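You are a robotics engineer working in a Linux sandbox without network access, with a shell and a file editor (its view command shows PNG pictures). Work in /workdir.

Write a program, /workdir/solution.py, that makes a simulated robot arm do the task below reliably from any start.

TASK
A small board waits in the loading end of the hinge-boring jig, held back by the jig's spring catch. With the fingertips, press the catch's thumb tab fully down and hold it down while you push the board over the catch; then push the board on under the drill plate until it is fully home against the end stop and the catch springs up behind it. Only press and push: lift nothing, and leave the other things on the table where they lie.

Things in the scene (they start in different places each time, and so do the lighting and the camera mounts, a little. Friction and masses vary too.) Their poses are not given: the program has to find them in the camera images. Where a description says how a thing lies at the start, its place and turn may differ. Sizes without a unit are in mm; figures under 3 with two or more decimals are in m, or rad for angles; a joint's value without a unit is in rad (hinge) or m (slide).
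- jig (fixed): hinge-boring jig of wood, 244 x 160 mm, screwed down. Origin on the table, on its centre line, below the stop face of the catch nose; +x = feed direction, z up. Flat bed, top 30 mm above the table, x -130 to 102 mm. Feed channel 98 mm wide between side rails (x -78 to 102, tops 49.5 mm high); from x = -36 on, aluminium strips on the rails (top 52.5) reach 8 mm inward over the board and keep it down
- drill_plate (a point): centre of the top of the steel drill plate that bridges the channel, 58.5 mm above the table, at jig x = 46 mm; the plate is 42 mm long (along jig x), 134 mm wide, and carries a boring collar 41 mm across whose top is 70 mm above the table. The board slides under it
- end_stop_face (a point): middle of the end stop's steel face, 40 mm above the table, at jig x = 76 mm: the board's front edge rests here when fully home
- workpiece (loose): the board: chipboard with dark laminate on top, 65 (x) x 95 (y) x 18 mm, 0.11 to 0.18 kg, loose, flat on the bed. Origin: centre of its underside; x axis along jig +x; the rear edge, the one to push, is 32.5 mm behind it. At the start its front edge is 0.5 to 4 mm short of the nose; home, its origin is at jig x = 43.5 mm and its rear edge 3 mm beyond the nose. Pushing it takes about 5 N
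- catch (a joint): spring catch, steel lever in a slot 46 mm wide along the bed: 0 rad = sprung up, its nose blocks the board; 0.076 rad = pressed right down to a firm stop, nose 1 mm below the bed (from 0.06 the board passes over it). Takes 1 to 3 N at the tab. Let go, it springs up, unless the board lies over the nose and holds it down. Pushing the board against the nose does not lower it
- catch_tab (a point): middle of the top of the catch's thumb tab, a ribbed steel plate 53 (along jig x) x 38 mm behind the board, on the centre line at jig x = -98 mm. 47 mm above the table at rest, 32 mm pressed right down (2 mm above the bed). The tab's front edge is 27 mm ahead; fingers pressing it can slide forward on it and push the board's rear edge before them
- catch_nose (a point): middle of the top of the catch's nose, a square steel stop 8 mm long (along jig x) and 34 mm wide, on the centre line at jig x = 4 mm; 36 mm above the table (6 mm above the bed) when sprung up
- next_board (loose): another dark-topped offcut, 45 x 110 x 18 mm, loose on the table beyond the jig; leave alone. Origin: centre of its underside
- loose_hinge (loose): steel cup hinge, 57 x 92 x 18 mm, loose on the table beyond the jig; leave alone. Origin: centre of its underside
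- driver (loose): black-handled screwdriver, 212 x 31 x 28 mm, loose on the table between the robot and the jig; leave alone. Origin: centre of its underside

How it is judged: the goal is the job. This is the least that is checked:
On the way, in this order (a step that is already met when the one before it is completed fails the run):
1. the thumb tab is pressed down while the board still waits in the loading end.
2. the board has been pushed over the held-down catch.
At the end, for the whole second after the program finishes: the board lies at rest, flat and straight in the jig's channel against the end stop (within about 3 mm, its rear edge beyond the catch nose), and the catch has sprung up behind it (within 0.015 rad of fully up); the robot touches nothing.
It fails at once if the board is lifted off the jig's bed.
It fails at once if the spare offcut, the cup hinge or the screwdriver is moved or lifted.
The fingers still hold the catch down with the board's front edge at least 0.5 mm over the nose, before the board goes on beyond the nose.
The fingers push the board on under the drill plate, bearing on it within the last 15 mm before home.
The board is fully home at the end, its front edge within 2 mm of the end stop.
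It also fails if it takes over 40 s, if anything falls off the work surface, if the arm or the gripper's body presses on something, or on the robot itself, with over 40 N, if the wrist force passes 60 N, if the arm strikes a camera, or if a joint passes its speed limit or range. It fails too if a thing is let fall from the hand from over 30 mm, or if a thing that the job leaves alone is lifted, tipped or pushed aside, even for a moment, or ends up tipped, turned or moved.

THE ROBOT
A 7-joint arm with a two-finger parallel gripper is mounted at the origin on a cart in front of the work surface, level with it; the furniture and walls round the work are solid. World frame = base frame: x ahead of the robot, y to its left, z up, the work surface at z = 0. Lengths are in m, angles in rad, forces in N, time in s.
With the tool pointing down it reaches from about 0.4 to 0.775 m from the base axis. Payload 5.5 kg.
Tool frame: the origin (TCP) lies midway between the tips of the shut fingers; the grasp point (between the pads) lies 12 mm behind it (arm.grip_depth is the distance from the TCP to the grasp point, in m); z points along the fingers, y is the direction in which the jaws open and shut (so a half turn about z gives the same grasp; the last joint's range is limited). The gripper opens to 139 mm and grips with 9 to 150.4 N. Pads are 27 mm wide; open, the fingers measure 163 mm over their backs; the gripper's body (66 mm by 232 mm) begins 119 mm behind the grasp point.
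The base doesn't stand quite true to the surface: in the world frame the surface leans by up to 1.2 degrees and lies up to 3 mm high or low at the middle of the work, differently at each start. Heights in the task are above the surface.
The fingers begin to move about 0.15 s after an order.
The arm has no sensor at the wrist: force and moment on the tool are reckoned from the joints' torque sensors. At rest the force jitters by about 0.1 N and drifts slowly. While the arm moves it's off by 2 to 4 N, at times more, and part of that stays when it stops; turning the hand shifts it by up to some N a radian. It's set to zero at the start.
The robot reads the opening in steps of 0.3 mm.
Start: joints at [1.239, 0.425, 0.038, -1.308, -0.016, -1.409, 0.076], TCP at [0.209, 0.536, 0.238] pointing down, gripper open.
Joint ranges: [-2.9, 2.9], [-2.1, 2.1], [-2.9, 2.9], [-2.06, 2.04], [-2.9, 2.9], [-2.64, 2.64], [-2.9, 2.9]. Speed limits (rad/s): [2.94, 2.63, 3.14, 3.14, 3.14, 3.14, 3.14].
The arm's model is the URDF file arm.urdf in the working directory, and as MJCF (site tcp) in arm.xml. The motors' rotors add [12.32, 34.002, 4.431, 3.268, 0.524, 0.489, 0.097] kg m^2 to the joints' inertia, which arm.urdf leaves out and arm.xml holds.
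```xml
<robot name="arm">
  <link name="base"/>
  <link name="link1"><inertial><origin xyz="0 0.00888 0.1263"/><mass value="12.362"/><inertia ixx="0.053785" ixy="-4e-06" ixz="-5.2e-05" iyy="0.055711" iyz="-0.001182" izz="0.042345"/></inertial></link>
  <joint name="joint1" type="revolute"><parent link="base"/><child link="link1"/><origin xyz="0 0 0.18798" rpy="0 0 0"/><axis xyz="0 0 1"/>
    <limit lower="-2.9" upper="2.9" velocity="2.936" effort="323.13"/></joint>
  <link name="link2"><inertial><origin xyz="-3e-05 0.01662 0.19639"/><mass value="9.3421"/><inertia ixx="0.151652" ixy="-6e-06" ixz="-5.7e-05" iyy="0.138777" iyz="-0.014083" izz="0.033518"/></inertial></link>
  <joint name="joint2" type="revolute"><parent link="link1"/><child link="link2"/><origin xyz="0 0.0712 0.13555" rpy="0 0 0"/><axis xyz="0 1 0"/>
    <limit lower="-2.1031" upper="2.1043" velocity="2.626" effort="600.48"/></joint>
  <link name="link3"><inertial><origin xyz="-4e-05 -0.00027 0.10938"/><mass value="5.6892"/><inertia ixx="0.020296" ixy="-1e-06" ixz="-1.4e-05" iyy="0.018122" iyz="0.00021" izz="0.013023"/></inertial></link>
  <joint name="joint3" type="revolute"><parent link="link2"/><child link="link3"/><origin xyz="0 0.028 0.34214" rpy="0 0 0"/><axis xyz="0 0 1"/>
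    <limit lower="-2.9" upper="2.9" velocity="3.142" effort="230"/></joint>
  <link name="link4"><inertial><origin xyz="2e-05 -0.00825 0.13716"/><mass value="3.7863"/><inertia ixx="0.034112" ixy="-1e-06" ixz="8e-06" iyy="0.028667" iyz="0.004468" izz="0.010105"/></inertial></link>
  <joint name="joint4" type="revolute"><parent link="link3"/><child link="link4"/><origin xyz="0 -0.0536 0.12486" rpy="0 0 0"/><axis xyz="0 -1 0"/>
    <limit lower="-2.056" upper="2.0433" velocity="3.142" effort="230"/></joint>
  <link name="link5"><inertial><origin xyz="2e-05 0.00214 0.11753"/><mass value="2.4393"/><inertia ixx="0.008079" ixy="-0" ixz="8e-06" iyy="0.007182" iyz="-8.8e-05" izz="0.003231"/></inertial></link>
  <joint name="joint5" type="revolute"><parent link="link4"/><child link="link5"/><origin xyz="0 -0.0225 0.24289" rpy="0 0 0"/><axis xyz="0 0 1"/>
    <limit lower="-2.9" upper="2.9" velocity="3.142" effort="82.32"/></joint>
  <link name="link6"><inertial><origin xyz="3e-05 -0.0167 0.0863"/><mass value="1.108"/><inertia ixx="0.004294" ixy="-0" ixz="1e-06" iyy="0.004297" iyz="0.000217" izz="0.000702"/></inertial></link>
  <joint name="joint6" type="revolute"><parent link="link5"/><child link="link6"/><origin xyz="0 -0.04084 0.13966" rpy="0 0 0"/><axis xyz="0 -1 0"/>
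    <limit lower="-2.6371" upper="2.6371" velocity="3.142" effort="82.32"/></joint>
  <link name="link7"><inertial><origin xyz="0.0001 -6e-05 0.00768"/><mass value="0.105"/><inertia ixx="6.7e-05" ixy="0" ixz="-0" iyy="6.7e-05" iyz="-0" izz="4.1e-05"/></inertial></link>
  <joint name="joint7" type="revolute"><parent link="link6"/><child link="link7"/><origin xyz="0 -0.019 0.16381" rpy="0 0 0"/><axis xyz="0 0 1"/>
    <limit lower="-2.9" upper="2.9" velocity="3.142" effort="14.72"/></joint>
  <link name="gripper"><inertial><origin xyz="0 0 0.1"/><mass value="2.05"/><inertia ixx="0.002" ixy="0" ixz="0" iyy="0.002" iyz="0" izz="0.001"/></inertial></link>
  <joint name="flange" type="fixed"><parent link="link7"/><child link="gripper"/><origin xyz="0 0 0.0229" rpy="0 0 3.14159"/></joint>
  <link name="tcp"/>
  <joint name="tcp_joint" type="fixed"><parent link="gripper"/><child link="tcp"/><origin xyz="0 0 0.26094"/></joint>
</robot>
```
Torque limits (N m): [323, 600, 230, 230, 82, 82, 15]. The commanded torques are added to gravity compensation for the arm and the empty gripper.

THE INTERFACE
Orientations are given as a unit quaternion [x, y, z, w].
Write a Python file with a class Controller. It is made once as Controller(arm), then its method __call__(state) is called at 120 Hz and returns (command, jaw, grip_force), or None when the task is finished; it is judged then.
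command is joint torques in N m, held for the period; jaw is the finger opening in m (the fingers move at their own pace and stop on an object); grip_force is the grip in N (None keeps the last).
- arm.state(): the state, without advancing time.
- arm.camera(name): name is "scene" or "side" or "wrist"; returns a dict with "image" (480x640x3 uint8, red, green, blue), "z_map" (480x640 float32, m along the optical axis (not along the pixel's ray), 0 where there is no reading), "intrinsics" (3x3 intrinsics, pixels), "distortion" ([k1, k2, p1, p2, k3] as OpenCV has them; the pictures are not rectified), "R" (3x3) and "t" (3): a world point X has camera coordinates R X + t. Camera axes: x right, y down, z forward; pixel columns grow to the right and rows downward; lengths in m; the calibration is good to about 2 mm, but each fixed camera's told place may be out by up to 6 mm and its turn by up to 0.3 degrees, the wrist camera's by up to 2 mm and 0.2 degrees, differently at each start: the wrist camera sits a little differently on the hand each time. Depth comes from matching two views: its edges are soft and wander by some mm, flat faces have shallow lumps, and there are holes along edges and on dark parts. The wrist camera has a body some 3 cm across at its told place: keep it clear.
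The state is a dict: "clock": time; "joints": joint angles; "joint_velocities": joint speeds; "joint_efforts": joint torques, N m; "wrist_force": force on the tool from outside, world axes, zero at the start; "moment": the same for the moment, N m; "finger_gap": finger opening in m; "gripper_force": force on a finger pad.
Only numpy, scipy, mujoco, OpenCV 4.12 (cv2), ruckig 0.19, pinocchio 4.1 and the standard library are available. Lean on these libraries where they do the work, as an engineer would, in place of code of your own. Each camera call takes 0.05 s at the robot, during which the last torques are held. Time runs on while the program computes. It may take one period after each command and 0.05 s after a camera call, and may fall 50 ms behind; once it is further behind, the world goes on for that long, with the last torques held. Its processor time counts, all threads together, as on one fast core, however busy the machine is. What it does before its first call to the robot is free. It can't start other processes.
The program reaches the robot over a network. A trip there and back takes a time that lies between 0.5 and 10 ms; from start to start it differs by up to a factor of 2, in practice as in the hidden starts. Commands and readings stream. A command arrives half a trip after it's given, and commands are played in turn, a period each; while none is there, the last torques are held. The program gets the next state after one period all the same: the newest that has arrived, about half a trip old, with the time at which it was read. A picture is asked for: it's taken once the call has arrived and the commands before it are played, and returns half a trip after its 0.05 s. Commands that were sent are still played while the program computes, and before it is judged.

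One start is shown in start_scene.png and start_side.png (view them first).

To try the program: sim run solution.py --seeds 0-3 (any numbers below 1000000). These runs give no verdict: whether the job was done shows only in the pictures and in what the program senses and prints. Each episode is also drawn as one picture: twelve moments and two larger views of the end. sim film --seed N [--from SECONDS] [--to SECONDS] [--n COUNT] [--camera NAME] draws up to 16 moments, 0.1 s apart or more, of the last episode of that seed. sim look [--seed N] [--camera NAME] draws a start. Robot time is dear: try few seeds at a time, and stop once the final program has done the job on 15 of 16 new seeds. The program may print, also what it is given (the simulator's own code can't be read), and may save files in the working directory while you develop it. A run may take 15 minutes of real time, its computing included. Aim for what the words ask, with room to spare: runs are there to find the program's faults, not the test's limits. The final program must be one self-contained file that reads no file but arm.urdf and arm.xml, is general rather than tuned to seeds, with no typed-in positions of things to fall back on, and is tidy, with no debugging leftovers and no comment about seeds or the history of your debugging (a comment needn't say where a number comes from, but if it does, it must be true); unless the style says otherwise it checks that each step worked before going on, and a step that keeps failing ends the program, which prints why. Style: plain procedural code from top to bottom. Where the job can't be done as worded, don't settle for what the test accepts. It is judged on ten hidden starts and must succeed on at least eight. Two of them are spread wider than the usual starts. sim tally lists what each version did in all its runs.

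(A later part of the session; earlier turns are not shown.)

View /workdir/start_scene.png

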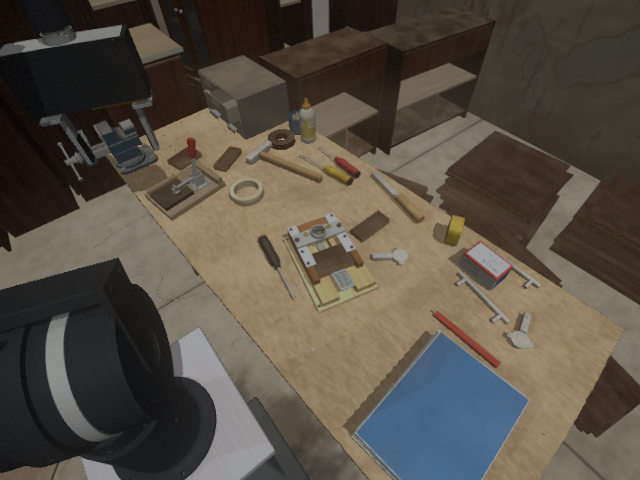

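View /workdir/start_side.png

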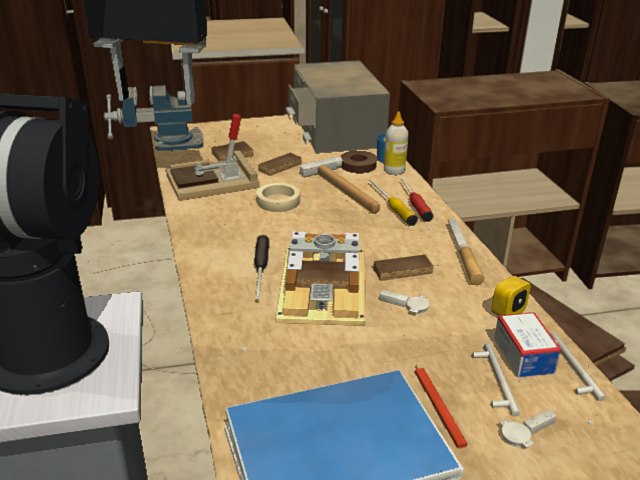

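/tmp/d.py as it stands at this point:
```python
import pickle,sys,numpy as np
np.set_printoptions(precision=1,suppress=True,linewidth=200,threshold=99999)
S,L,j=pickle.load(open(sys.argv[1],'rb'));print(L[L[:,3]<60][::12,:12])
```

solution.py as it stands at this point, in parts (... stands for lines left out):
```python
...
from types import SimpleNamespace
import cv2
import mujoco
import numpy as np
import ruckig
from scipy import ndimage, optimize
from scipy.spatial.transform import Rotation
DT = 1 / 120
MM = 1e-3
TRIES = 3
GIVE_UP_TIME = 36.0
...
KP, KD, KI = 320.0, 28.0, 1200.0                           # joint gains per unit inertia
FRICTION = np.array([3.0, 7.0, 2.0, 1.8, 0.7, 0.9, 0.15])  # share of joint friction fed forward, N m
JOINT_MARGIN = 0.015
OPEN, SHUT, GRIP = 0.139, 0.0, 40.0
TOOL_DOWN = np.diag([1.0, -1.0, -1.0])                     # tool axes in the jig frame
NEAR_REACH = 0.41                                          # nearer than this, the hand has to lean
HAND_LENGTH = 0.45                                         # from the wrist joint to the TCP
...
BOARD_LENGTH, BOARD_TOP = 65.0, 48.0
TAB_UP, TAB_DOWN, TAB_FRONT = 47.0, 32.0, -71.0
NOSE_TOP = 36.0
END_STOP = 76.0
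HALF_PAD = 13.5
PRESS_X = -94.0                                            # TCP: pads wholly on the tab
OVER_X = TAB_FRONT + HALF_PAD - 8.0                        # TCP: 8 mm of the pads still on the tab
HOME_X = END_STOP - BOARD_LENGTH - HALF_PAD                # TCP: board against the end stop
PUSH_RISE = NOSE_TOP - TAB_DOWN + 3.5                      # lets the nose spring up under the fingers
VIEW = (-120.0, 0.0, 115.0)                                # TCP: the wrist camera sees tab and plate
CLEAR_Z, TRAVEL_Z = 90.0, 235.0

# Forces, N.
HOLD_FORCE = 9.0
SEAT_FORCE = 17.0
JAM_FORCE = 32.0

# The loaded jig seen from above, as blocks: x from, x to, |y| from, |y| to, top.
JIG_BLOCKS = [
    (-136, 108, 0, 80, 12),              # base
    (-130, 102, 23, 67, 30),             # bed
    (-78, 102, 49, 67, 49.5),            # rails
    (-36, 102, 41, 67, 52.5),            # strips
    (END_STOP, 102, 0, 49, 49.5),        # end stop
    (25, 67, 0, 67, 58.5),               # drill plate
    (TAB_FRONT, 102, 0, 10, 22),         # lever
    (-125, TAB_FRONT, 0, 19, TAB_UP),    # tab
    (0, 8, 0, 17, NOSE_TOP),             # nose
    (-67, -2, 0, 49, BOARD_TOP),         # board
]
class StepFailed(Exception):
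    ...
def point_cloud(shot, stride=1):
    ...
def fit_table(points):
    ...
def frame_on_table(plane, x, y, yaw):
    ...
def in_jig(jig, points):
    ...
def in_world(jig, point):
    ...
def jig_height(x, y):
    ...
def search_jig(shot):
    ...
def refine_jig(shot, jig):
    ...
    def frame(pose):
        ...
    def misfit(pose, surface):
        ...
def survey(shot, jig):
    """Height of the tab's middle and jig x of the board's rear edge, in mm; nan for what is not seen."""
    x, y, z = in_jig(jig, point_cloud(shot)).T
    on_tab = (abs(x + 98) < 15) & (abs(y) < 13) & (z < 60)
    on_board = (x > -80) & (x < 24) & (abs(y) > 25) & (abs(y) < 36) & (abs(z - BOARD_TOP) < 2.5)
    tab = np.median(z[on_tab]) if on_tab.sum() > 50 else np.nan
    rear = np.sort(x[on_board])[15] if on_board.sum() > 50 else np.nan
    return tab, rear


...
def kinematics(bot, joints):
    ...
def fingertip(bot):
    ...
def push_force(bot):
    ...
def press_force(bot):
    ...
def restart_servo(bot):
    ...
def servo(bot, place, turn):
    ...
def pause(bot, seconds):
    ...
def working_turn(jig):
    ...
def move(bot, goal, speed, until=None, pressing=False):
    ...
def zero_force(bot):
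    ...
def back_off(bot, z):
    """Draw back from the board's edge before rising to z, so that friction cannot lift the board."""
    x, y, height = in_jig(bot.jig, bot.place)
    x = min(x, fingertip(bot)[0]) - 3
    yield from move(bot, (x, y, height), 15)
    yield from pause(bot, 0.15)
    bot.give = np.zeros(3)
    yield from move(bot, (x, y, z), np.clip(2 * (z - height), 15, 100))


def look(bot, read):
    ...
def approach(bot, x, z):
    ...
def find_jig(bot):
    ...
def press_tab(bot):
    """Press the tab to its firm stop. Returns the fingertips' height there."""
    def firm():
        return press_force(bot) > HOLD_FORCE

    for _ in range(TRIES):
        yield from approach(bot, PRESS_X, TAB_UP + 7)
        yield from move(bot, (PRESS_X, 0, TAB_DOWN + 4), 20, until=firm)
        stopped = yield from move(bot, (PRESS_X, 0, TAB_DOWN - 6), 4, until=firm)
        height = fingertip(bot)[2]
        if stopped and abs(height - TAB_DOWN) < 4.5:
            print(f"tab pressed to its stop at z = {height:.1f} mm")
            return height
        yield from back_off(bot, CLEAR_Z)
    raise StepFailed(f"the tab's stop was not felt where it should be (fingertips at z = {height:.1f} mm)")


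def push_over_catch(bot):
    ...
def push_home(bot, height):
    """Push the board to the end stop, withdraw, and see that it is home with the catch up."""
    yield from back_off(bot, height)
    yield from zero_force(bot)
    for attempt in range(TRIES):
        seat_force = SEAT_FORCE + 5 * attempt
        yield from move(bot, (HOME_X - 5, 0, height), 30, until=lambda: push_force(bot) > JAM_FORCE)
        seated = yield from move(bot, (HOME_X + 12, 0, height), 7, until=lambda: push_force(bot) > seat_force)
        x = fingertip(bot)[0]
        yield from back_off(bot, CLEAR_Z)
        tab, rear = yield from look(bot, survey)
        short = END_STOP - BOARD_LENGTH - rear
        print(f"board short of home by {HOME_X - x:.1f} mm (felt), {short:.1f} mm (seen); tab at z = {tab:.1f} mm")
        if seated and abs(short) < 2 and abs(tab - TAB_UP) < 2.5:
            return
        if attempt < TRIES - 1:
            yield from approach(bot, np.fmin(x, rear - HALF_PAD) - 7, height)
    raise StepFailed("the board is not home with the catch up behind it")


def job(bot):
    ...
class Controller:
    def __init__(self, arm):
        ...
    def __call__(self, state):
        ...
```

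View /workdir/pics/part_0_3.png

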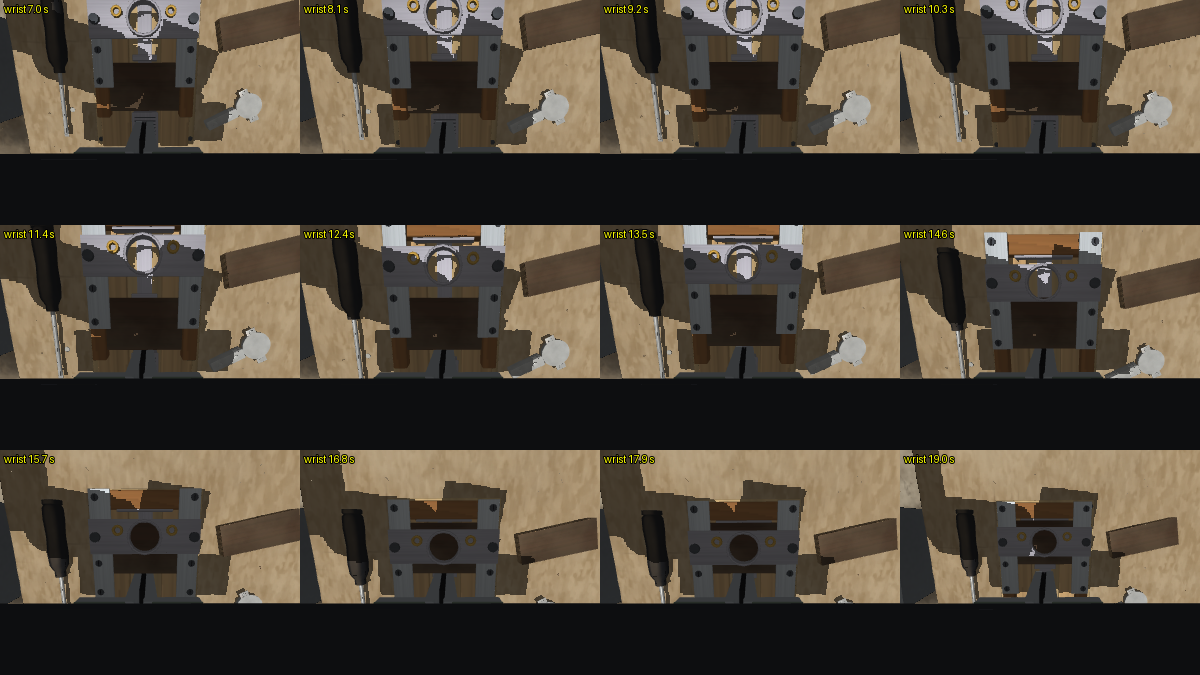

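```bash
cd /workdir; python - <<'E'
s=open('solution.py').read()
s=s.replace('''    x, y, height = in_jig(bot.jig, bot.place)
    x = min(x, fingertip(bot)[0]) - 3
    yield from move(bot, (x, y, height), 15)
    yield from pause(bot, 0.15)
    bot.give = np.zeros(3)
    yield from move(bot, (x, y, z), np.clip(2 * (z - height), 15, 100))
''','''    _, y, height = in_jig(bot.jig, bot.place)
    free_x = fingertip(bot)[0] - 2.5
    yield from move(bot, (free_x - 10, y, height), 15, until=lambda: fingertip(bot)[0] < free_x)
    bot.give = np.zeros(3)
    x = in_jig(bot.jig, bot.place)[0]
    yield from move(bot, (x, y, z), np.clip(2 * (z - height), 15, 100))
''')
s=s.replace('''TAB_DOWN + 4), 20, until=firm)''','''TAB_DOWN + 5), 20, until=firm)''')
s=s.replace('''TAB_DOWN - 6), 4, until''','''TAB_DOWN - 9), 5, until''').replace("abs(height - TAB_DOWN) < 4.5","abs(height - TAB_DOWN) < 7.5")
s=s.replace("TAB_UP + 7)","TAB_UP + 9)").replace("(HOME_X - 5, 0","(HOME_X - 6, 0")
s=s.replace("rear = np.sort(x[on_board])[15] if","rear = np.sort(x[on_board])[15] + EDGE_SPREAD if")
s=s.replace("CLEAR_Z, TRAVEL_Z = 90.0, 235.0\n","CLEAR_Z, TRAVEL_Z = 90.0, 235.0\nEDGE_SPREAD = 1.0                                          # depth pictures make tops overhang their edges\n")
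open('solution.py','w').write(s)
E
cat solution.py /tmp/wrap.py > dev.py; sim run dev.py --seeds 0-2; ls data; sed -i 's/L\[:,3\]<60/L[:,3]<46/;s/::12/::18/' /tmp/d.py; for f in $(ls -t data/r*|head -2); do python /tmp/d.py $f; done
```

```text
seed 0: ran (38.4 s, 0.21 s of it while the program computed)
  peaks (forces smoothed over 0.04 s; joint_speed as a share of its limit): {'wrist_N': 28.92, 'joint_speed': 0.28}
  printed:
    jig at [0.502 0.201 0.002], 70 deg, 78% fit
    tab pressed to its stop at z = 33.0 mm
    board pushed over the nose, tab held at z = 33.2 mm with 9 N
    board short of home by -1.8 mm (felt), -2.4 mm (seen); tab at z = 47.3 mm
    board short of home by -1.8 mm (felt), -2.4 mm (seen); tab at z = 47.3 mm
    stopped: time ran out
seed 1: ran (38.33 s, 0.23 s of it while the program computed)
  peaks (forces smoothed over 0.04 s; joint_speed as a share of its limit): {'wrist_N': 26.33, 'joint_speed': 0.41}
  printed:
    jig at [ 0.427  0.22  -0.   ], 108 deg, 79% fit
    tab pressed to its stop at z = 32.1 mm
    board pushed over the nose, tab held at z = 32.2 mm with 9 N
    board short of home by -1.8 mm (felt), -2.7 mm (seen); tab at z = 47.1 mm
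    board short of home by -1.8 mm (felt), -2.3 mm (seen); tab at z = 47.0 mm
    stopped: time ran out
seed 2: ran (22.56 s, 0.32 s of it while the program computed)
  peaks (forces smoothed over 0.04 s; joint_speed as a share of its limit): {'wrist_N': 18.24, 'joint_speed': 0.29}
  printed:
    jig at [0.524 0.173 0.002], 73 deg, 81% fit
    tab pressed to its stop at z = 29.8 mm
    board pushed over the nose, tab held at z = 29.9 mm with 9 N
    board short of home by -1.6 mm (felt), -1.9 mm (seen); tab at z = 46.8 mm
    done: the board is home and the catch is up
seed 0 drawn, picture: /workdir/pics/film_7_0.png
seed 1 drawn, picture: /workdir/pics/film_7_1.png
seed 2 drawn, picture: /workdir/pics/film_7_2.png
3 run
e2.pkl
g0.pkl
g1.pkl
r3_32.pkl
r4_173.pkl
r5_219.pkl
r6_201.pkl
[[  7.  -94.4   0.1  45.9 -94.   -0.   45.6  -0.3   1.4   1.5   0.    0.5]
 [  7.2 -94.7   0.1  42.9 -94.   -0.   42.6  -1.2   1.4   2.2   0.    0.5]
 [  7.3 -94.7   0.   39.9 -94.   -0.   39.6  -1.3   0.6   2.2   0.    0.5]
 [  7.5 -94.6   0.   37.3 -94.    0.   37.3  -2.4   0.2   2.1   0.    0.5]
 [  7.6 -94.6   0.   37.1 -94.    0.   37.   -2.    0.4   2.4   0.    0.5]
 [  7.8 -94.5  -0.   36.7 -94.   -0.   36.4  -1.9   0.3   2.4   0.    0.5]
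 [  7.9 -94.2  -0.1  35.8 -94.   -0.   35.7  -2.   -0.2   2.7   0.    0.5]
 [  8.1 -94.2  -0.1  35.  -94.   -0.   34.9  -2.   -0.2   2.7   0.    0.5]
 [  8.2 -94.1  -0.1  34.2 -94.   -0.   34.2  -2.4  -0.4   3.    0.    0.5]
 [  8.3 -94.2  -0.1  33.5 -94.   -0.   33.4  -2.8  -0.1   4.5   0.    0.5]
 [  8.5 -94.2  -0.1  32.9 -94.   -0.   32.7  -2.6   0.5   9.2   0.    0.5]
 [  8.7 -94.2  -0.1  32.8 -93.1  -0.   32.7  -6.4  -1.2  10.9   0.1   0.5]
 [  8.8 -94.   -0.2  32.8 -91.    0.   32.7 -10.7  -0.2  11.9   0.5   0.5]
 [  8.9 -90.4  -0.4  33.1 -88.9  -0.   32.7  -7.7   0.9   8.6   0.6   0.5]
 [  9.1 -87.3  -0.7  33.2 -86.8  -0.   32.7  -7.7   1.3   7.4   0.4   0.5]
 [  9.2 -85.3  -0.7  33.2 -84.7   0.   32.7  -8.7   0.8   8.8   0.3   0.5]
 [  9.4 -83.3  -0.7  33.2 -82.6   0.   32.7  -8.2   0.1   8.6   0.3   0.5]
 [  9.6 -80.9  -0.6  33.1 -80.5  -0.   32.7  -8.7  -0.4   8.4   0.3   0.5]
 [  9.7 -78.8  -0.4  33.1 -78.4   0.   32.7  -9.9  -0.5   9.3   0.3   0.5]
 [  9.8 -76.7  -0.2  33.1 -76.3   0.   32.7  -9.9  -1.    9.3   0.3   0.5]
 [ 10.  -74.5  -0.1  33.1 -74.2   0.   32.7 -10.5  -0.7   9.6   0.4   0.5]
 [ 10.2 -72.2   0.1  33.1 -72.1   0.   32.7  -9.   -0.5   9.4   0.4   0.5]
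 [ 10.3 -69.9   0.2  33.1 -70.    0.   32.7  -9.2  -0.7   9.2   0.4   0.5]
 [ 10.4 -67.7   0.3  33.1 -67.9   0.   32.7  -8.9  -0.3   9.1   0.5   0.5]
 [ 10.6 -65.8   0.4  33.1 -65.9   0.   32.7  -8.6  -0.2   9.4   0.5   0.5]
 [ 10.8 -65.3   0.4  33.2 -65.5   0.   32.7  -8.6  -0.1   9.    0.5   0.5]
 [ 10.9 -65.4   0.4  33.2 -66.6   0.   32.7  -6.9  -0.5   8.9   0.5   0.5]
 [ 11.1 -65.4   0.3  33.3 -68.9   0.   32.7  -2.2  -1.    7.3   0.5   0.5]
 [ 11.2 -65.5   0.3  33.1 -71.1   0.   32.7   3.3   0.4   8.2   0.5   0.5]
 [ 11.3 -66.7   0.2  33.  -73.4   0.   32.7   7.    1.2   8.6   0.5   0.5]
 [ 11.5 -68.7   0.1  33.  -74.1   0.   33.1   7.2   2.7   8.3   0.    0.5]
 [ 11.7 -73.7  -0.6  34.6 -74.1   0.   35.    1.8   0.8   3.1   0.    0.5]
 [ 11.8 -76.6  -0.4  36.6 -74.1   0.   37.4   1.4  -1.    1.9   0.    0.5]
 [ 11.9 -76.8   0.6  38.7 -74.1   0.   39.6   0.1  -0.7  -0.4   0.    0.5]
 [ 12.1 -76.3   0.8  40.  -74.1   0.   40.5  -0.1  -1.   -0.3   0.    0.5]
 [ 12.2 -76.2   0.6  40.1 -74.1   0.   40.5  -0.3  -0.5  -0.4   0.    0.5]
 [ 12.4 -75.7   0.1  40.4 -74.1   0.   40.5  -0.2   0.1   0.1   0.    0.5]
 [ 12.6 -72.7  -1.1  41.1 -71.9   0.   40.5  -0.3  -0.5   0.4   0.    0.5]
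 [ 12.7 -67.9  -0.9  40.9 -67.4   0.   40.5   0.1  -0.2   0.2   0.    0.5]
 [ 12.8 -63.7  -0.3  40.7 -62.9   0.   40.5  -1.   -0.8   0.9   0.    0.5]
 [ 13.  -59.2  -0.1  40.6 -58.4   0.   40.5  -1.7  -1.    1.5   0.    0.5]
 [ 13.2 -54.3  -0.1  40.5 -53.9   0.   40.5  -1.6  -1.1   1.9   0.    0.5]
 [ 13.3 -49.5   0.   40.5 -49.4   0.   40.5  -2.7  -0.7   1.4   0.    0.5]
 [ 13.4 -44.7   0.1  40.4 -44.9   0.   40.5  -2.3   0.7   1.6   0.    0.5]
 [ 13.6 -40.    0.2  40.4 -40.4   0.   40.5  -2.4  -0.1   1.5   0.    0.5]
 [ 13.8 -35.5   0.2  40.4 -35.9   0.   40.5  -2.6  -1.2   0.2   0.    0.5]
 [ 13.9 -31.4   0.2  40.4 -31.4  -0.   40.5  -1.8  -0.3   0.7   0.    0.5]
 [ 14.1 -27.1   0.2  40.4 -26.9   0.   40.5  -1.8   0.2   0.7   0.    0.5]
 [ 14.2 -22.7   0.2  40.4 -22.4   0.   40.5  -2.    0.2   1.2   0.    0.5]
 [ 14.3 -18.1   0.2  40.5 -17.9   0.   40.5  -2.1   0.4   1.1   0.    0.5]
 [ 14.5 -13.7   0.2  40.5 -13.4   0.   40.5  -2.5   0.    1.5   0.    0.5]
 [ 14.7  -9.5   0.2  40.5  -9.4  -0.   40.5  -2.6   0.    0.6   0.    0.5]
 [ 14.8  -8.5   0.2  40.5  -8.5  -0.   40.5  -2.3   0.7   0.9   0.    0.5]
 [ 14.9  -8.3   0.1  40.5  -8.   -0.   40.5  -2.8   1.    0.4   0.    0.5]
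 [ 15.1  -6.9   0.2  40.5  -7.    0.   40.5  -2.3   0.9   1.2   0.    0.5]
 [ 15.2  -5.8   0.2  40.5  -5.9  -0.   40.5  -2.8   0.7   1.1   0.    0.5]
 [ 15.4  -4.6   0.2  40.4  -4.9  -0.   40.5  -2.5   0.9   0.4   0.    0.5]
 [ 15.6  -3.    0.   40.4  -3.8  -0.   40.5  -2.1   1.1   0.1   0.    0.5]
 [ 15.7  -2.1   0.   40.4  -2.8  -0.   40.5  -1.6   0.4   0.1   0.    0.5]
 [ 15.8  -1.5   0.1  40.4  -1.7   0.   40.5  -1.5   0.6   0.1   0.    0.5]
 [ 16.   -0.9   0.1  40.4  -0.7  -0.   40.5  -1.8   0.7  -0.2   0.    0.5]
 [ 16.1  -0.8   0.1  40.5   0.4   0.   40.5  -3.2   0.4  -0.4   0.    0.5]
 [ 16.3  -0.8   0.1  40.5   1.4  -0.   40.5  -5.4   0.3  -0.3   0.    0.5]
 [ 16.4  -0.8   0.1  40.5   2.5  -0.   40.5  -8.3   0.   -0.3   0.    0.5]
 [ 16.6  -0.8   0.1  40.6   3.5  -0.   40.5 -11.8  -0.7  -0.2   0.    0.5]
 [ 16.8  -0.7   0.1  40.6   4.6  -0.   40.5 -16.1  -1.2  -0.    0.    0.5]
 [ 16.9  -0.7   0.1  40.6   4.2   0.   40.5 -16.4  -0.8  -0.3   0.    0.5]
 [ 17.1  -0.7   0.2  41.    2.1   0.   40.5 -15.7  -1.5  -0.8   0.    0.5]
 [ 17.2  -0.7   0.1  40.7  -0.1   0.   40.5 -14.9  -1.7  -0.6   0.    0.5]
 [ 17.4  -0.7   0.1  40.5  -2.4  -0.   40.5 -12.5  -1.3  -0.5   0.    0.5]
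 [ 17.5  -0.7   0.1  40.4  -4.6  -0.   40.5  -9.   -0.4  -0.8   0.    0.5]
 [ 17.6  -0.8   0.1  40.3  -6.9  -0.   40.5  -3.4   0.8  -1.4   0.    0.5]
 [ 17.8  -2.6  -0.1  40.4  -9.1  -0.   40.5  -0.4   1.4  -0.3   0.    0.5]
 [ 17.9  -4.3  -0.5  40.8  -9.4  -0.   41.5   0.1   1.   -0.8   0.    0.5]
 [ 22.8  -7.7   0.   44.7  -7.7   0.   44.4   0.1  -1.1  -1.1   0.    0.5]
 [ 23.   -7.8  -0.   40.6  -7.7   0.   40.6   0.2  -0.7  -1.    0.    0.5]
 [ 23.1  -7.8  -0.   40.5  -7.7   0.   40.5  -0.2  -0.9  -0.3   0.    0.5]
 [ 23.3  -7.8  -0.1  40.5  -7.7   0.   40.5  -0.2  -0.9  -0.3   0.    0.5]
 [ 23.4  -8.2   0.   40.3  -8.2  -0.   40.5   0.1   0.   -0.    0.    0.5]
 [ 23.6  -8.7   0.2  40.2  -8.4  -0.   40.5   0.2   0.1   0.1   0.    0.5]
 [ 23.7  -8.6   0.1  40.2  -7.7  -0.   40.5  -0.2   0.    0.    0.    0.5]
 [ 23.9  -7.1  -0.   40.4  -6.6   0.   40.5  -0.2  -0.   -0.5   0.    0.5]
 [ 24.   -5.4  -0.4  40.4  -5.6  -0.   40.5  -0.5   0.3  -1.    0.    0.5]
 [ 24.2  -3.9  -0.8  40.4  -4.5   0.   40.5  -0.2  -0.4  -1.1   0.    0.5]
 [ 24.3  -2.6  -1.   40.4  -3.5  -0.   40.5  -0.8  -0.8  -1.    0.    0.5]
 [ 24.5  -1.8  -0.4  40.4  -2.4   0.   40.5  -1.3  -0.7  -0.7   0.    0.5]
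 [ 24.6  -1.    0.   40.4  -1.4  -0.   40.5  -0.5  -0.4  -0.5   0.    0.5]
 [ 24.8  -0.8   0.1  40.4  -0.3  -0.   40.5  -3.   -0.7  -0.4   0.    0.5]
 [ 24.9  -0.8   0.1  40.5   0.7   0.   40.5  -4.8  -1.   -0.7   0.    0.5]
 [ 25.1  -0.8   0.1  40.5   1.8  -0.   40.5  -7.6  -1.5  -0.5   0.    0.5]
 [ 25.2  -0.8   0.1  40.5   2.8   0.   40.5 -10.4  -1.8  -0.8   0.    0.5]
 [ 25.4  -0.8   0.1  40.6   3.9  -0.   40.5 -14.   -2.4  -1.    0.    0.5]
 [ 25.5  -0.7   0.1  40.6   4.9  -0.   40.5 -18.8  -3.2  -0.6   0.    0.5]
 [ 25.7  -0.7   0.1  40.7   5.4  -0.   40.5 -21.4  -2.8  -0.2   0.    0.5]
 [ 25.8  -0.7   0.1  40.9   3.8  -0.   40.5 -20.7  -3.9  -1.6   0.    0.5]
 [ 26.   -0.7   0.1  40.9   1.5  -0.   40.5 -21.2  -3.8  -0.5   0.    0.5]
 [ 26.1  -0.7   0.1  40.6  -0.7  -0.   40.5 -19.9  -3.7   0.2   0.    0.5]
 [ 26.3  -0.7   0.1  40.4  -3.    0.   40.5 -16.9  -2.8   0.1   0.    0.5]
 [ 26.4  -0.7   0.1  40.4  -5.2  -0.   40.5 -12.4  -1.9  -0.2   0.    0.5]
 [ 26.6  -0.7   0.1  40.3  -7.5  -0.   40.5  -6.4  -0.7  -0.5   0.    0.5]
 [ 26.7  -1.3   0.1  40.2  -9.7  -0.   40.5  -0.8   0.4  -0.5   0.    0.5]
 [ 26.9  -3.9   0.2  40.3 -10.9  -0.   40.6  -1.8   0.   -0.4   0.    0.5]
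 [ 27.   -7.9  -0.6  43.9 -10.9  -0.   45.2  -0.9   0.2  -1.8   0.    0.5]
 [ 31.9  -7.7   0.   41.4  -7.7   0.   41.3  -0.1   0.4   0.2   0.    0.5]
 [ 32.   -7.7  -0.1  40.5  -7.7   0.   40.5  -0.2   0.1   0.6   0.    0.5]
 [ 32.2  -7.7  -0.1  40.5  -7.7   0.   40.5  -0.1   0.    0.8   0.    0.5]
 [ 32.3  -7.7  -0.1  40.5  -7.8   0.   40.5  -0.   -0.1   0.1   0.    0.5]
 [ 32.5  -8.7   0.3  40.2  -8.5   0.   40.5   0.1  -0.   -0.4   0.    0.5]
 [ 32.6  -8.7   0.3  40.2  -8.1  -0.   40.5   0.2   0.1  -0.2   0.    0.5]
 [ 32.8  -7.9   0.1  40.4  -7.1  -0.   40.5   0.2   0.4   0.2   0.    0.5]
 [ 32.9  -6.1  -0.3  40.4  -6.1   0.   40.5  -0.3   1.3   0.2   0.    0.5]
 [ 33.1  -4.6  -0.6  40.4  -5.   -0.   40.5  -0.5   1.4   0.5   0.    0.5]
 [ 33.2  -3.2  -0.9  40.4  -4.    0.   40.5  -0.3   1.1   0.6   0.    0.5]
 [ 33.4  -2.1  -0.8  40.4  -2.9  -0.   40.5  -0.    0.6   0.2   0.    0.5]
 [ 33.5  -1.3  -0.2  40.4  -1.9  -0.   40.5   0.2   1.    0.2   0.    0.5]
 [ 33.7  -0.8   0.1  40.4  -0.8  -0.   40.5  -1.6   0.2   0.    0.    0.5]
 [ 33.8  -0.8   0.1  40.5   0.2  -0.   40.5  -3.   -0.2  -0.7   0.    0.5]
 [ 34.   -0.8   0.1  40.5   1.3   0.   40.5  -5.5  -0.5  -0.5   0.    0.5]
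 [ 34.1  -0.8   0.1  40.5   2.3  -0.   40.5  -8.4  -0.9  -0.5   0.    0.5]
 [ 34.3  -0.8   0.1  40.6   3.4   0.   40.5 -12.2  -1.6  -0.3   0.    0.5]
 [ 34.4  -0.7   0.1  40.6   4.4  -0.   40.5 -16.2  -2.6  -0.4   0.    0.5]
 [ 34.6  -0.7   0.1  40.6   5.5  -0.   40.5 -21.1  -3.1   0.1   0.    0.5]
 [ 34.7  -0.7   0.1  40.7   6.5  -0.   40.5 -26.4  -3.8   0.5   0.    0.5]
 [ 34.9  -0.7   0.1  40.7   6.1  -0.   40.5 -27.2  -3.5   0.1   0.    0.5]
 [ 35.   -0.6   0.1  41.    3.9   0.   40.5 -27.9  -4.9  -1.7   0.    0.5]
 [ 35.2  -0.6   0.1  40.8   1.7  -0.   40.5 -28.2  -4.9  -0.3   0.    0.5]
 [ 35.3  -0.6   0.1  40.6  -0.6  -0.   40.5 -26.9  -4.    0.2   0.    0.5]
 [ 35.5  -0.6   0.1  40.5  -2.8  -0.   40.5 -24.2  -3.7   0.2   0.    0.5]
 [ 35.6  -0.6   0.1  40.3  -5.1   0.   40.5 -19.9  -2.6   0.2   0.    0.5]
 [ 35.8  -0.7   0.1  40.3  -7.3  -0.   40.5 -13.7  -1.6  -0.2   0.    0.5]
 [ 35.9  -0.7   0.1  40.2  -9.6  -0.   40.5  -6.3   0.1  -0.2   0.    0.5]
 [ 36.1  -0.9   0.1  40.2 -11.   -0.   40.5   0.    1.    0.6   0.    0.5]
 [ 36.2  -4.    0.2  40.  -12.2  -0.   40.5  -0.7   0.5   0.3   0.    0.5]
 [ 36.4  -8.7  -0.7  41.8 -12.2  -0.   42.7   0.1   1.   -1.5   0.    0.5]]
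[[  7.  -94.2   0.   45.9 -94.    0.   45.6  -0.6  -2.1   1.4   0.    0.5]
 [  7.1 -94.6   0.   42.9 -94.   -0.   42.6  -1.7  -1.6   1.7   0.    0.5]
 [  7.3 -94.8  -0.   40.  -94.   -0.   39.6  -2.4  -1.1   2.    0.    0.5]
 [  7.4 -94.7  -0.1  37.4 -94.   -0.   37.3  -2.9  -0.6   2.3   0.    0.5]
 [  7.6 -94.7  -0.1  37.1 -94.   -0.   37.   -2.2  -0.3   2.5   0.    0.5]
 [  7.7 -94.6  -0.1  36.7 -94.   -0.   36.4  -2.8  -0.8   2.9   0.    0.5]
 [  7.9 -94.3  -0.1  35.7 -94.   -0.   35.7  -3.   -1.    3.1   0.    0.5]
 [  8.  -94.2  -0.1  35.  -94.   -0.   34.9  -3.6  -1.3   3.4   0.    0.5]
 [  8.2 -94.2  -0.1  34.2 -94.   -0.   34.2  -3.5  -1.4   3.7   0.    0.5]
 [  8.3 -94.2  -0.1  33.5 -94.    0.   33.4  -3.6  -1.1   3.8   0.    0.5]
 [  8.5 -94.2  -0.1  32.7 -94.   -0.   32.7  -3.9  -1.    4.1   0.    0.5]
 [  8.6 -94.3  -0.1  32.2 -94.   -0.   31.9  -3.4  -0.6   9.    0.    0.5]
 [  8.8 -94.2  -0.1  32.1 -93.3  -0.   31.9  -7.8  -0.6  10.1   0.1   0.5]
 [  8.9 -92.6  -0.2  32.2 -91.2  -0.   31.9  -9.5  -0.3  10.2   0.2   0.5]
 [  9.1 -90.2  -0.3  32.2 -89.1  -0.   31.9  -9.5  -0.4   9.3   0.3   0.5]
 [  9.2 -88.   -0.2  32.3 -87.   -0.   31.9  -8.9  -1.2   8.5   0.3   0.5]
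 [  9.4 -85.6  -0.1  32.3 -84.9  -0.   31.9  -8.7  -1.3   8.8   0.2   0.5]
 [  9.5 -83.4   0.   32.2 -82.8   0.   31.9  -9.3  -1.5   9.    0.2   0.5]
 [  9.7 -81.3   0.1  32.2 -80.7  -0.   31.9  -9.5  -1.5   9.8   0.3   0.5]
 [  9.8 -79.1   0.1  32.3 -78.6  -0.   31.9  -9.1  -0.8   9.2   0.3   0.5]
 [ 10.  -76.9   0.1  32.2 -76.5  -0.   31.9  -9.4  -0.3   8.9   0.3   0.5]
 [ 10.1 -74.8   0.1  32.2 -74.4   0.   31.9  -9.5  -0.5   9.    0.3   0.5]
 [ 10.3 -72.8   0.1  32.2 -72.3  -0.   31.9 -10.1  -1.2   9.1   0.3   0.5]
 [ 10.4 -70.6   0.1  32.2 -70.2  -0.   31.9 -10.1  -1.2   9.2   0.3   0.5]
 [ 10.6 -68.4   0.1  32.2 -68.1  -0.   31.9  -9.4  -1.5   8.6   0.3   0.5]
 [ 10.7 -66.3   0.1  32.2 -66.1  -0.   31.9  -9.7  -1.8   9.    0.3   0.5]
 [ 10.9 -65.7   0.1  32.2 -65.5  -0.   31.9  -9.8  -2.2   8.9   0.3   0.5]
 [ 11.  -65.7   0.1  32.2 -66.4  -0.   31.9  -6.7  -2.7   8.9   0.3   0.5]
 [ 11.2 -65.8   0.1  32.  -68.6  -0.   31.9  -1.5  -3.6  10.7   0.3   0.5]
 [ 11.3 -65.9   0.1  31.7 -70.9  -0.   31.9   4.4  -3.8  12.9   0.3   0.5]
 [ 11.5 -66.1   0.1  31.5 -73.1  -0.   31.9  12.2  -4.2  15.    0.3   0.5]
 [ 11.6 -68.1   0.1  31.4 -75.4   0.   31.9  13.5  -2.   15.    0.3   0.5]
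 [ 11.8 -70.7  -0.2  31.9 -75.4  -0.   32.7  10.4  -0.4   9.7   0.    0.5]
 [ 11.9 -79.1  -1.1  34.4 -75.4  -0.   35.    0.1  -1.8   1.2   0.    0.5]
 [ 12.1 -79.7  -0.9  36.8 -75.4   0.   37.3  -1.1  -2.2   0.8   0.    0.5]
 [ 12.2 -79.1   0.2  39.1 -75.4   0.   39.3  -1.5  -1.7  -0.9   0.    0.5]
 [ 12.4 -78.    0.4  39.6 -75.4  -0.   39.6  -1.7  -1.5  -0.8   0.    0.5]
 [ 12.5 -76.4   0.5  39.4 -75.4  -0.   39.6  -1.3  -1.2   0.1   0.    0.5]
 [ 12.7 -75.6   0.2  39.5 -75.   -0.   39.6  -0.1   0.2   0.3   0.    0.5]
 [ 12.8 -72.2  -0.1  39.6 -71.7  -0.   39.6   0.3   0.5  -0.1   0.    0.5]
 [ 13.  -68.   -0.3  39.6 -67.2   0.   39.6   0.2  -0.2  -0.3   0.    0.5]
 [ 13.1 -63.4  -0.5  39.7 -62.7  -0.   39.6  -1.6  -0.    0.1   0.    0.5]
 [ 13.3 -58.7  -0.6  39.7 -58.2  -0.   39.6  -1.2  -0.    0.7   0.    0.5]
 [ 13.4 -53.9  -0.7  39.7 -53.7  -0.   39.6  -1.3  -0.4   1.3   0.    0.5]
 [ 13.6 -49.2  -0.2  39.8 -49.2   0.   39.6  -0.9  -1.    0.4   0.    0.5]
 [ 13.7 -44.6   0.1  39.8 -44.7  -0.   39.6  -0.8  -0.7  -0.8   0.    0.5]
 [ 13.9 -40.1   0.3  39.8 -40.2   0.   39.6  -0.6  -1.   -3.2   0.    0.5]
 [ 14.  -35.5   0.3  39.9 -35.7  -0.   39.6  -0.9  -0.7  -3.1   0.    0.5]
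 [ 14.2 -30.8   0.1  39.9 -31.2   0.   39.6  -0.3  -0.5  -0.9   0.    0.5]
 [ 14.3 -26.3  -0.   39.8 -26.7   0.   39.6  -0.2  -0.2   0.    0.    0.5]
 [ 14.5 -21.7   0.1  39.7 -22.2   0.   39.6  -0.1   0.4  -0.5   0.    0.5]
 [ 14.6 -17.5   0.1  39.6 -17.7  -0.   39.6   0.   -0.2  -0.4   0.    0.5]
 [ 14.8 -13.3   0.1  39.7 -13.2   0.   39.6  -0.4  -0.3  -0.1   0.    0.5]
 [ 14.9  -9.4   0.1  39.6  -9.3   0.   39.6   0.9  -0.1   0.2   0.    0.5]
 [ 15.1  -8.6   0.1  39.6  -8.5   0.   39.6   0.   -0.1  -0.    0.    0.5]
 [ 15.2  -8.3   0.2  39.6  -8.    0.   39.6  -0.4  -0.2  -0.1   0.    0.5]
 [ 15.4  -7.1   0.2  39.6  -6.9   0.   39.6  -0.5  -0.   -0.1   0.    0.5]
 [ 15.5  -6.   -0.   39.6  -5.9   0.   39.6  -0.7  -0.1  -0.3   0.    0.5]
 [ 15.7  -4.8  -0.1  39.6  -4.8  -0.   39.6  -0.9   0.3  -0.6   0.    0.5]
 [ 15.8  -3.4  -0.2  39.6  -3.8  -0.   39.6   1.1   0.3  -1.8   0.    0.5]
 [ 16.   -2.4  -0.3  39.6  -2.7  -0.   39.6   0.9   0.9  -1.8   0.    0.5]
 [ 16.1  -1.5  -0.3  39.6  -1.7  -0.   39.6   0.4   1.2  -1.1   0.    0.5]
 [ 16.3  -0.9  -0.4  39.6  -0.6   0.   39.6  -1.1   0.9  -1.9   0.    0.5]
 [ 16.4  -0.9  -0.3  39.7   0.4   0.   39.6  -3.5   0.4  -2.1   0.    0.5]
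 [ 16.6  -0.8  -0.3  39.8   1.5   0.   39.6  -6.2   0.2  -2.1   0.    0.5]
 [ 16.7  -0.8  -0.4  40.    2.5   0.   39.6  -9.9  -0.1  -2.    0.    0.5]
 [ 16.9  -0.8  -0.4  40.1   3.6   0.   39.6 -14.5  -0.7  -2.    0.    0.5]
 [ 17.   -0.8  -0.4  40.1   3.9   0.   39.6 -15.6  -0.4  -2.    0.    0.5]
 [ 17.2  -0.8  -0.3  40.    2.2   0.   39.6 -13.8  -0.9  -1.6   0.    0.5]
 [ 17.3  -0.8  -0.1  39.7  -0.    0.   39.6 -12.1  -1.3  -1.5   0.    0.5]
 [ 17.5  -0.8  -0.1  39.8  -2.3   0.   39.6  -9.1  -0.6  -1.7   0.    0.5]
 [ 17.6  -0.8   0.6  39.6  -4.5   0.   39.6  -3.9  -0.1  -1.7   0.    0.5]
 [ 17.8  -1.2   1.3  39.3  -6.8  -0.   39.6   2.    0.8  -1.    0.    0.5]
 [ 17.9  -3.4   1.9  39.1  -8.8   0.   39.6   2.    0.4  -0.6   0.    0.5]
 [ 18.1  -5.2   0.8  40.5  -8.8   0.   41.6   2.    0.8  -1.6   0.    0.5]
 [ 22.9  -7.8   0.   43.9  -7.7  -0.   43.5   0.6  -1.    0.3   0.    0.5]
 [ 23.1  -7.8  -0.   39.7  -7.7  -0.   39.8   1.4  -0.2   0.1   0.    0.5]
 [ 23.2  -7.8  -0.   39.7  -7.7  -0.   39.6   1.4  -0.3   0.7   0.    0.5]
 [ 23.4  -7.8  -0.   39.7  -7.7  -0.   39.6   1.4  -0.3   0.7   0.    0.5]
 [ 23.5  -8.2  -0.1  39.7  -8.2   0.   39.6   0.3   0.1   0.    0.    0.5]
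 [ 23.7  -8.6  -0.2  39.7  -8.4   0.   39.6   0.3  -0.   -0.2   0.    0.5]
 [ 23.8  -8.2  -0.1  39.7  -7.7   0.   39.6   0.1  -0.2  -0.2   0.    0.5]
 [ 24.   -7.    0.1  39.6  -6.6   0.   39.6  -0.1  -0.5  -0.7   0.    0.5]
 [ 24.1  -5.8   0.2  39.6  -5.6   0.   39.6  -0.5  -0.   -1.1   0.    0.5]
 [ 24.3  -4.7   0.4  39.5  -4.5   0.   39.6  -0.4   0.2  -0.6   0.    0.5]
 [ 24.4  -3.6   0.4  39.4  -3.5   0.   39.6  -0.2   0.3  -1.    0.    0.5]
 [ 24.6  -2.5  -0.1  39.5  -2.4   0.   39.6  -0.4   0.1  -1.1   0.    0.5]
 [ 24.7  -1.3  -0.3  39.6  -1.4   0.   39.6  -0.3   0.1  -1.1   0.    0.5]
 [ 24.9  -0.8  -0.4  39.6  -0.3  -0.   39.6  -5.6   0.5   0.7   0.    0.5]
 [ 25.   -0.8  -0.4  39.6   0.7  -0.   39.6  -7.7   0.8   0.6   0.    0.5]
 [ 25.2  -0.8  -0.4  39.7   1.8  -0.   39.6 -11.    0.6  -1.    0.    0.5]
 [ 25.3  -0.8  -0.4  39.8   2.8  -0.   39.6 -14.8  -0.2  -1.6   0.    0.5]
 [ 25.5  -0.7  -0.4  40.    3.9  -0.   39.6 -19.8  -0.6  -1.8   0.    0.5]
 [ 25.6  -0.7  -0.5  40.1   4.    0.   39.6 -20.1  -0.7  -2.    0.    0.5]
 [ 25.8  -0.7  -0.4  39.9   2.2  -0.   39.6 -18.4  -2.   -1.8   0.    0.5]
 [ 25.9  -0.7  -0.3  39.7  -0.1  -0.   39.6 -16.3  -3.6  -1.6   0.    0.5]
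 [ 26.1  -0.7  -0.3  39.8  -2.3  -0.   39.6 -13.9  -2.1  -2.2   0.    0.5]
 [ 26.2  -0.8  -0.   39.8  -4.6  -0.   39.6  -8.3  -2.1  -2.5   0.    0.5]
 [ 26.4  -0.9   0.6  39.5  -6.8  -0.   39.6  -1.8  -1.6  -1.7   0.    0.5]
 [ 26.5  -2.7   1.5  39.1  -9.1  -0.   39.6  -0.9  -0.2  -1.9   0.    0.5]
 [ 26.7  -4.7   1.1  39.6  -9.5  -0.   40.5  -1.5   0.1  -1.9   0.    0.5]
 [ 31.5  -7.7  -0.   45.9  -7.7   0.   45.5  -0.8   0.1  -0.1   0.    0.5]
 [ 31.7  -7.7  -0.   40.2  -7.7   0.   40.2   0.2   0.4  -0.6   0.    0.5]
 [ 31.8  -7.8  -0.1  39.7  -7.7   0.   39.6   0.3   0.5  -0.    0.    0.5]
 [ 32.   -7.8  -0.1  39.7  -7.7   0.   39.6   0.4   0.5   0.    0.    0.5]
 [ 32.1  -7.9  -0.1  39.7  -7.9   0.   39.6   0.3  -0.   -0.1   0.    0.5]
 [ 32.3  -8.7  -0.2  39.7  -8.5   0.   39.6   0.1   0.1  -0.    0.    0.5]
 [ 32.4  -8.5  -0.2  39.7  -8.    0.   39.6  -0.1   0.1   0.1   0.    0.5]
 [ 32.6  -7.4  -0.   39.6  -6.9   0.   39.6  -0.1   0.3  -0.    0.    0.5]
 [ 32.7  -6.1   0.2  39.6  -5.9   0.   39.6  -0.    0.5   0.4   0.    0.5]
 [ 32.9  -5.    0.3  39.6  -4.8  -0.   39.6  -0.4   0.4   0.2   0.    0.5]
 [ 33.   -4.    0.5  39.4  -3.8  -0.   39.6  -0.6   0.5   0.2   0.    0.5]
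 [ 33.2  -2.8   0.1  39.5  -2.7  -0.   39.6  -0.5   0.5   0.3   0.    0.5]
 [ 33.3  -1.6  -0.3  39.6  -1.7  -0.   39.6  -0.5   0.4   0.4   0.    0.5]
 [ 33.5  -0.9  -0.4  39.6  -0.6   0.   39.6  -5.    0.5   0.4   0.    0.5]
 [ 33.6  -0.8  -0.4  39.6   0.4   0.   39.6  -7.2   1.6   1.6   0.    0.5]
 [ 33.8  -0.8  -0.5  39.6   1.5   0.   39.6 -10.4   1.6   0.1   0.    0.5]
 [ 33.9  -0.8  -0.4  39.8   2.5   0.   39.6 -13.9   0.7  -0.8   0.    0.5]
 [ 34.1  -0.7  -0.4  39.9   3.6   0.   39.6 -18.9  -0.1  -1.    0.    0.5]
 [ 34.2  -0.7  -0.5  40.1   4.6  -0.   39.6 -24.1  -0.7  -1.1   0.    0.5]
 [ 34.4  -0.7  -0.5  40.2   4.9   0.   39.6 -25.5  -0.5  -1.    0.    0.5]
 [ 34.5  -0.7  -0.4  40.1   3.1  -0.   39.6 -24.8  -1.8  -0.7   0.    0.5]
 [ 34.7  -0.7  -0.3  39.8   0.9  -0.   39.6 -23.1  -4.4   0.1   0.    0.5]
 [ 34.8  -0.7  -0.3  39.9  -1.4   0.   39.6 -21.1  -4.   -1.7   0.    0.5]
 [ 35.   -0.7  -0.3  39.9  -3.6   0.   39.6 -16.9  -3.7  -0.9   0.    0.5]
 [ 35.1  -0.8  -0.3  39.6  -5.9   0.   39.6  -9.8  -3.2  -0.2   0.    0.5]
 [ 35.3  -0.9   0.   39.3  -8.1  -0.   39.6  -2.2  -1.6   1.3   0.    0.5]
 [ 35.4  -2.7   1.3  38.7 -10.4   0.   39.6  -0.6   0.4   0.1   0.    0.5]
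 [ 35.6  -5.2   0.8  39.3 -10.8   0.   40.5  -0.3   0.5  -0.5   0.    0.5]]
```

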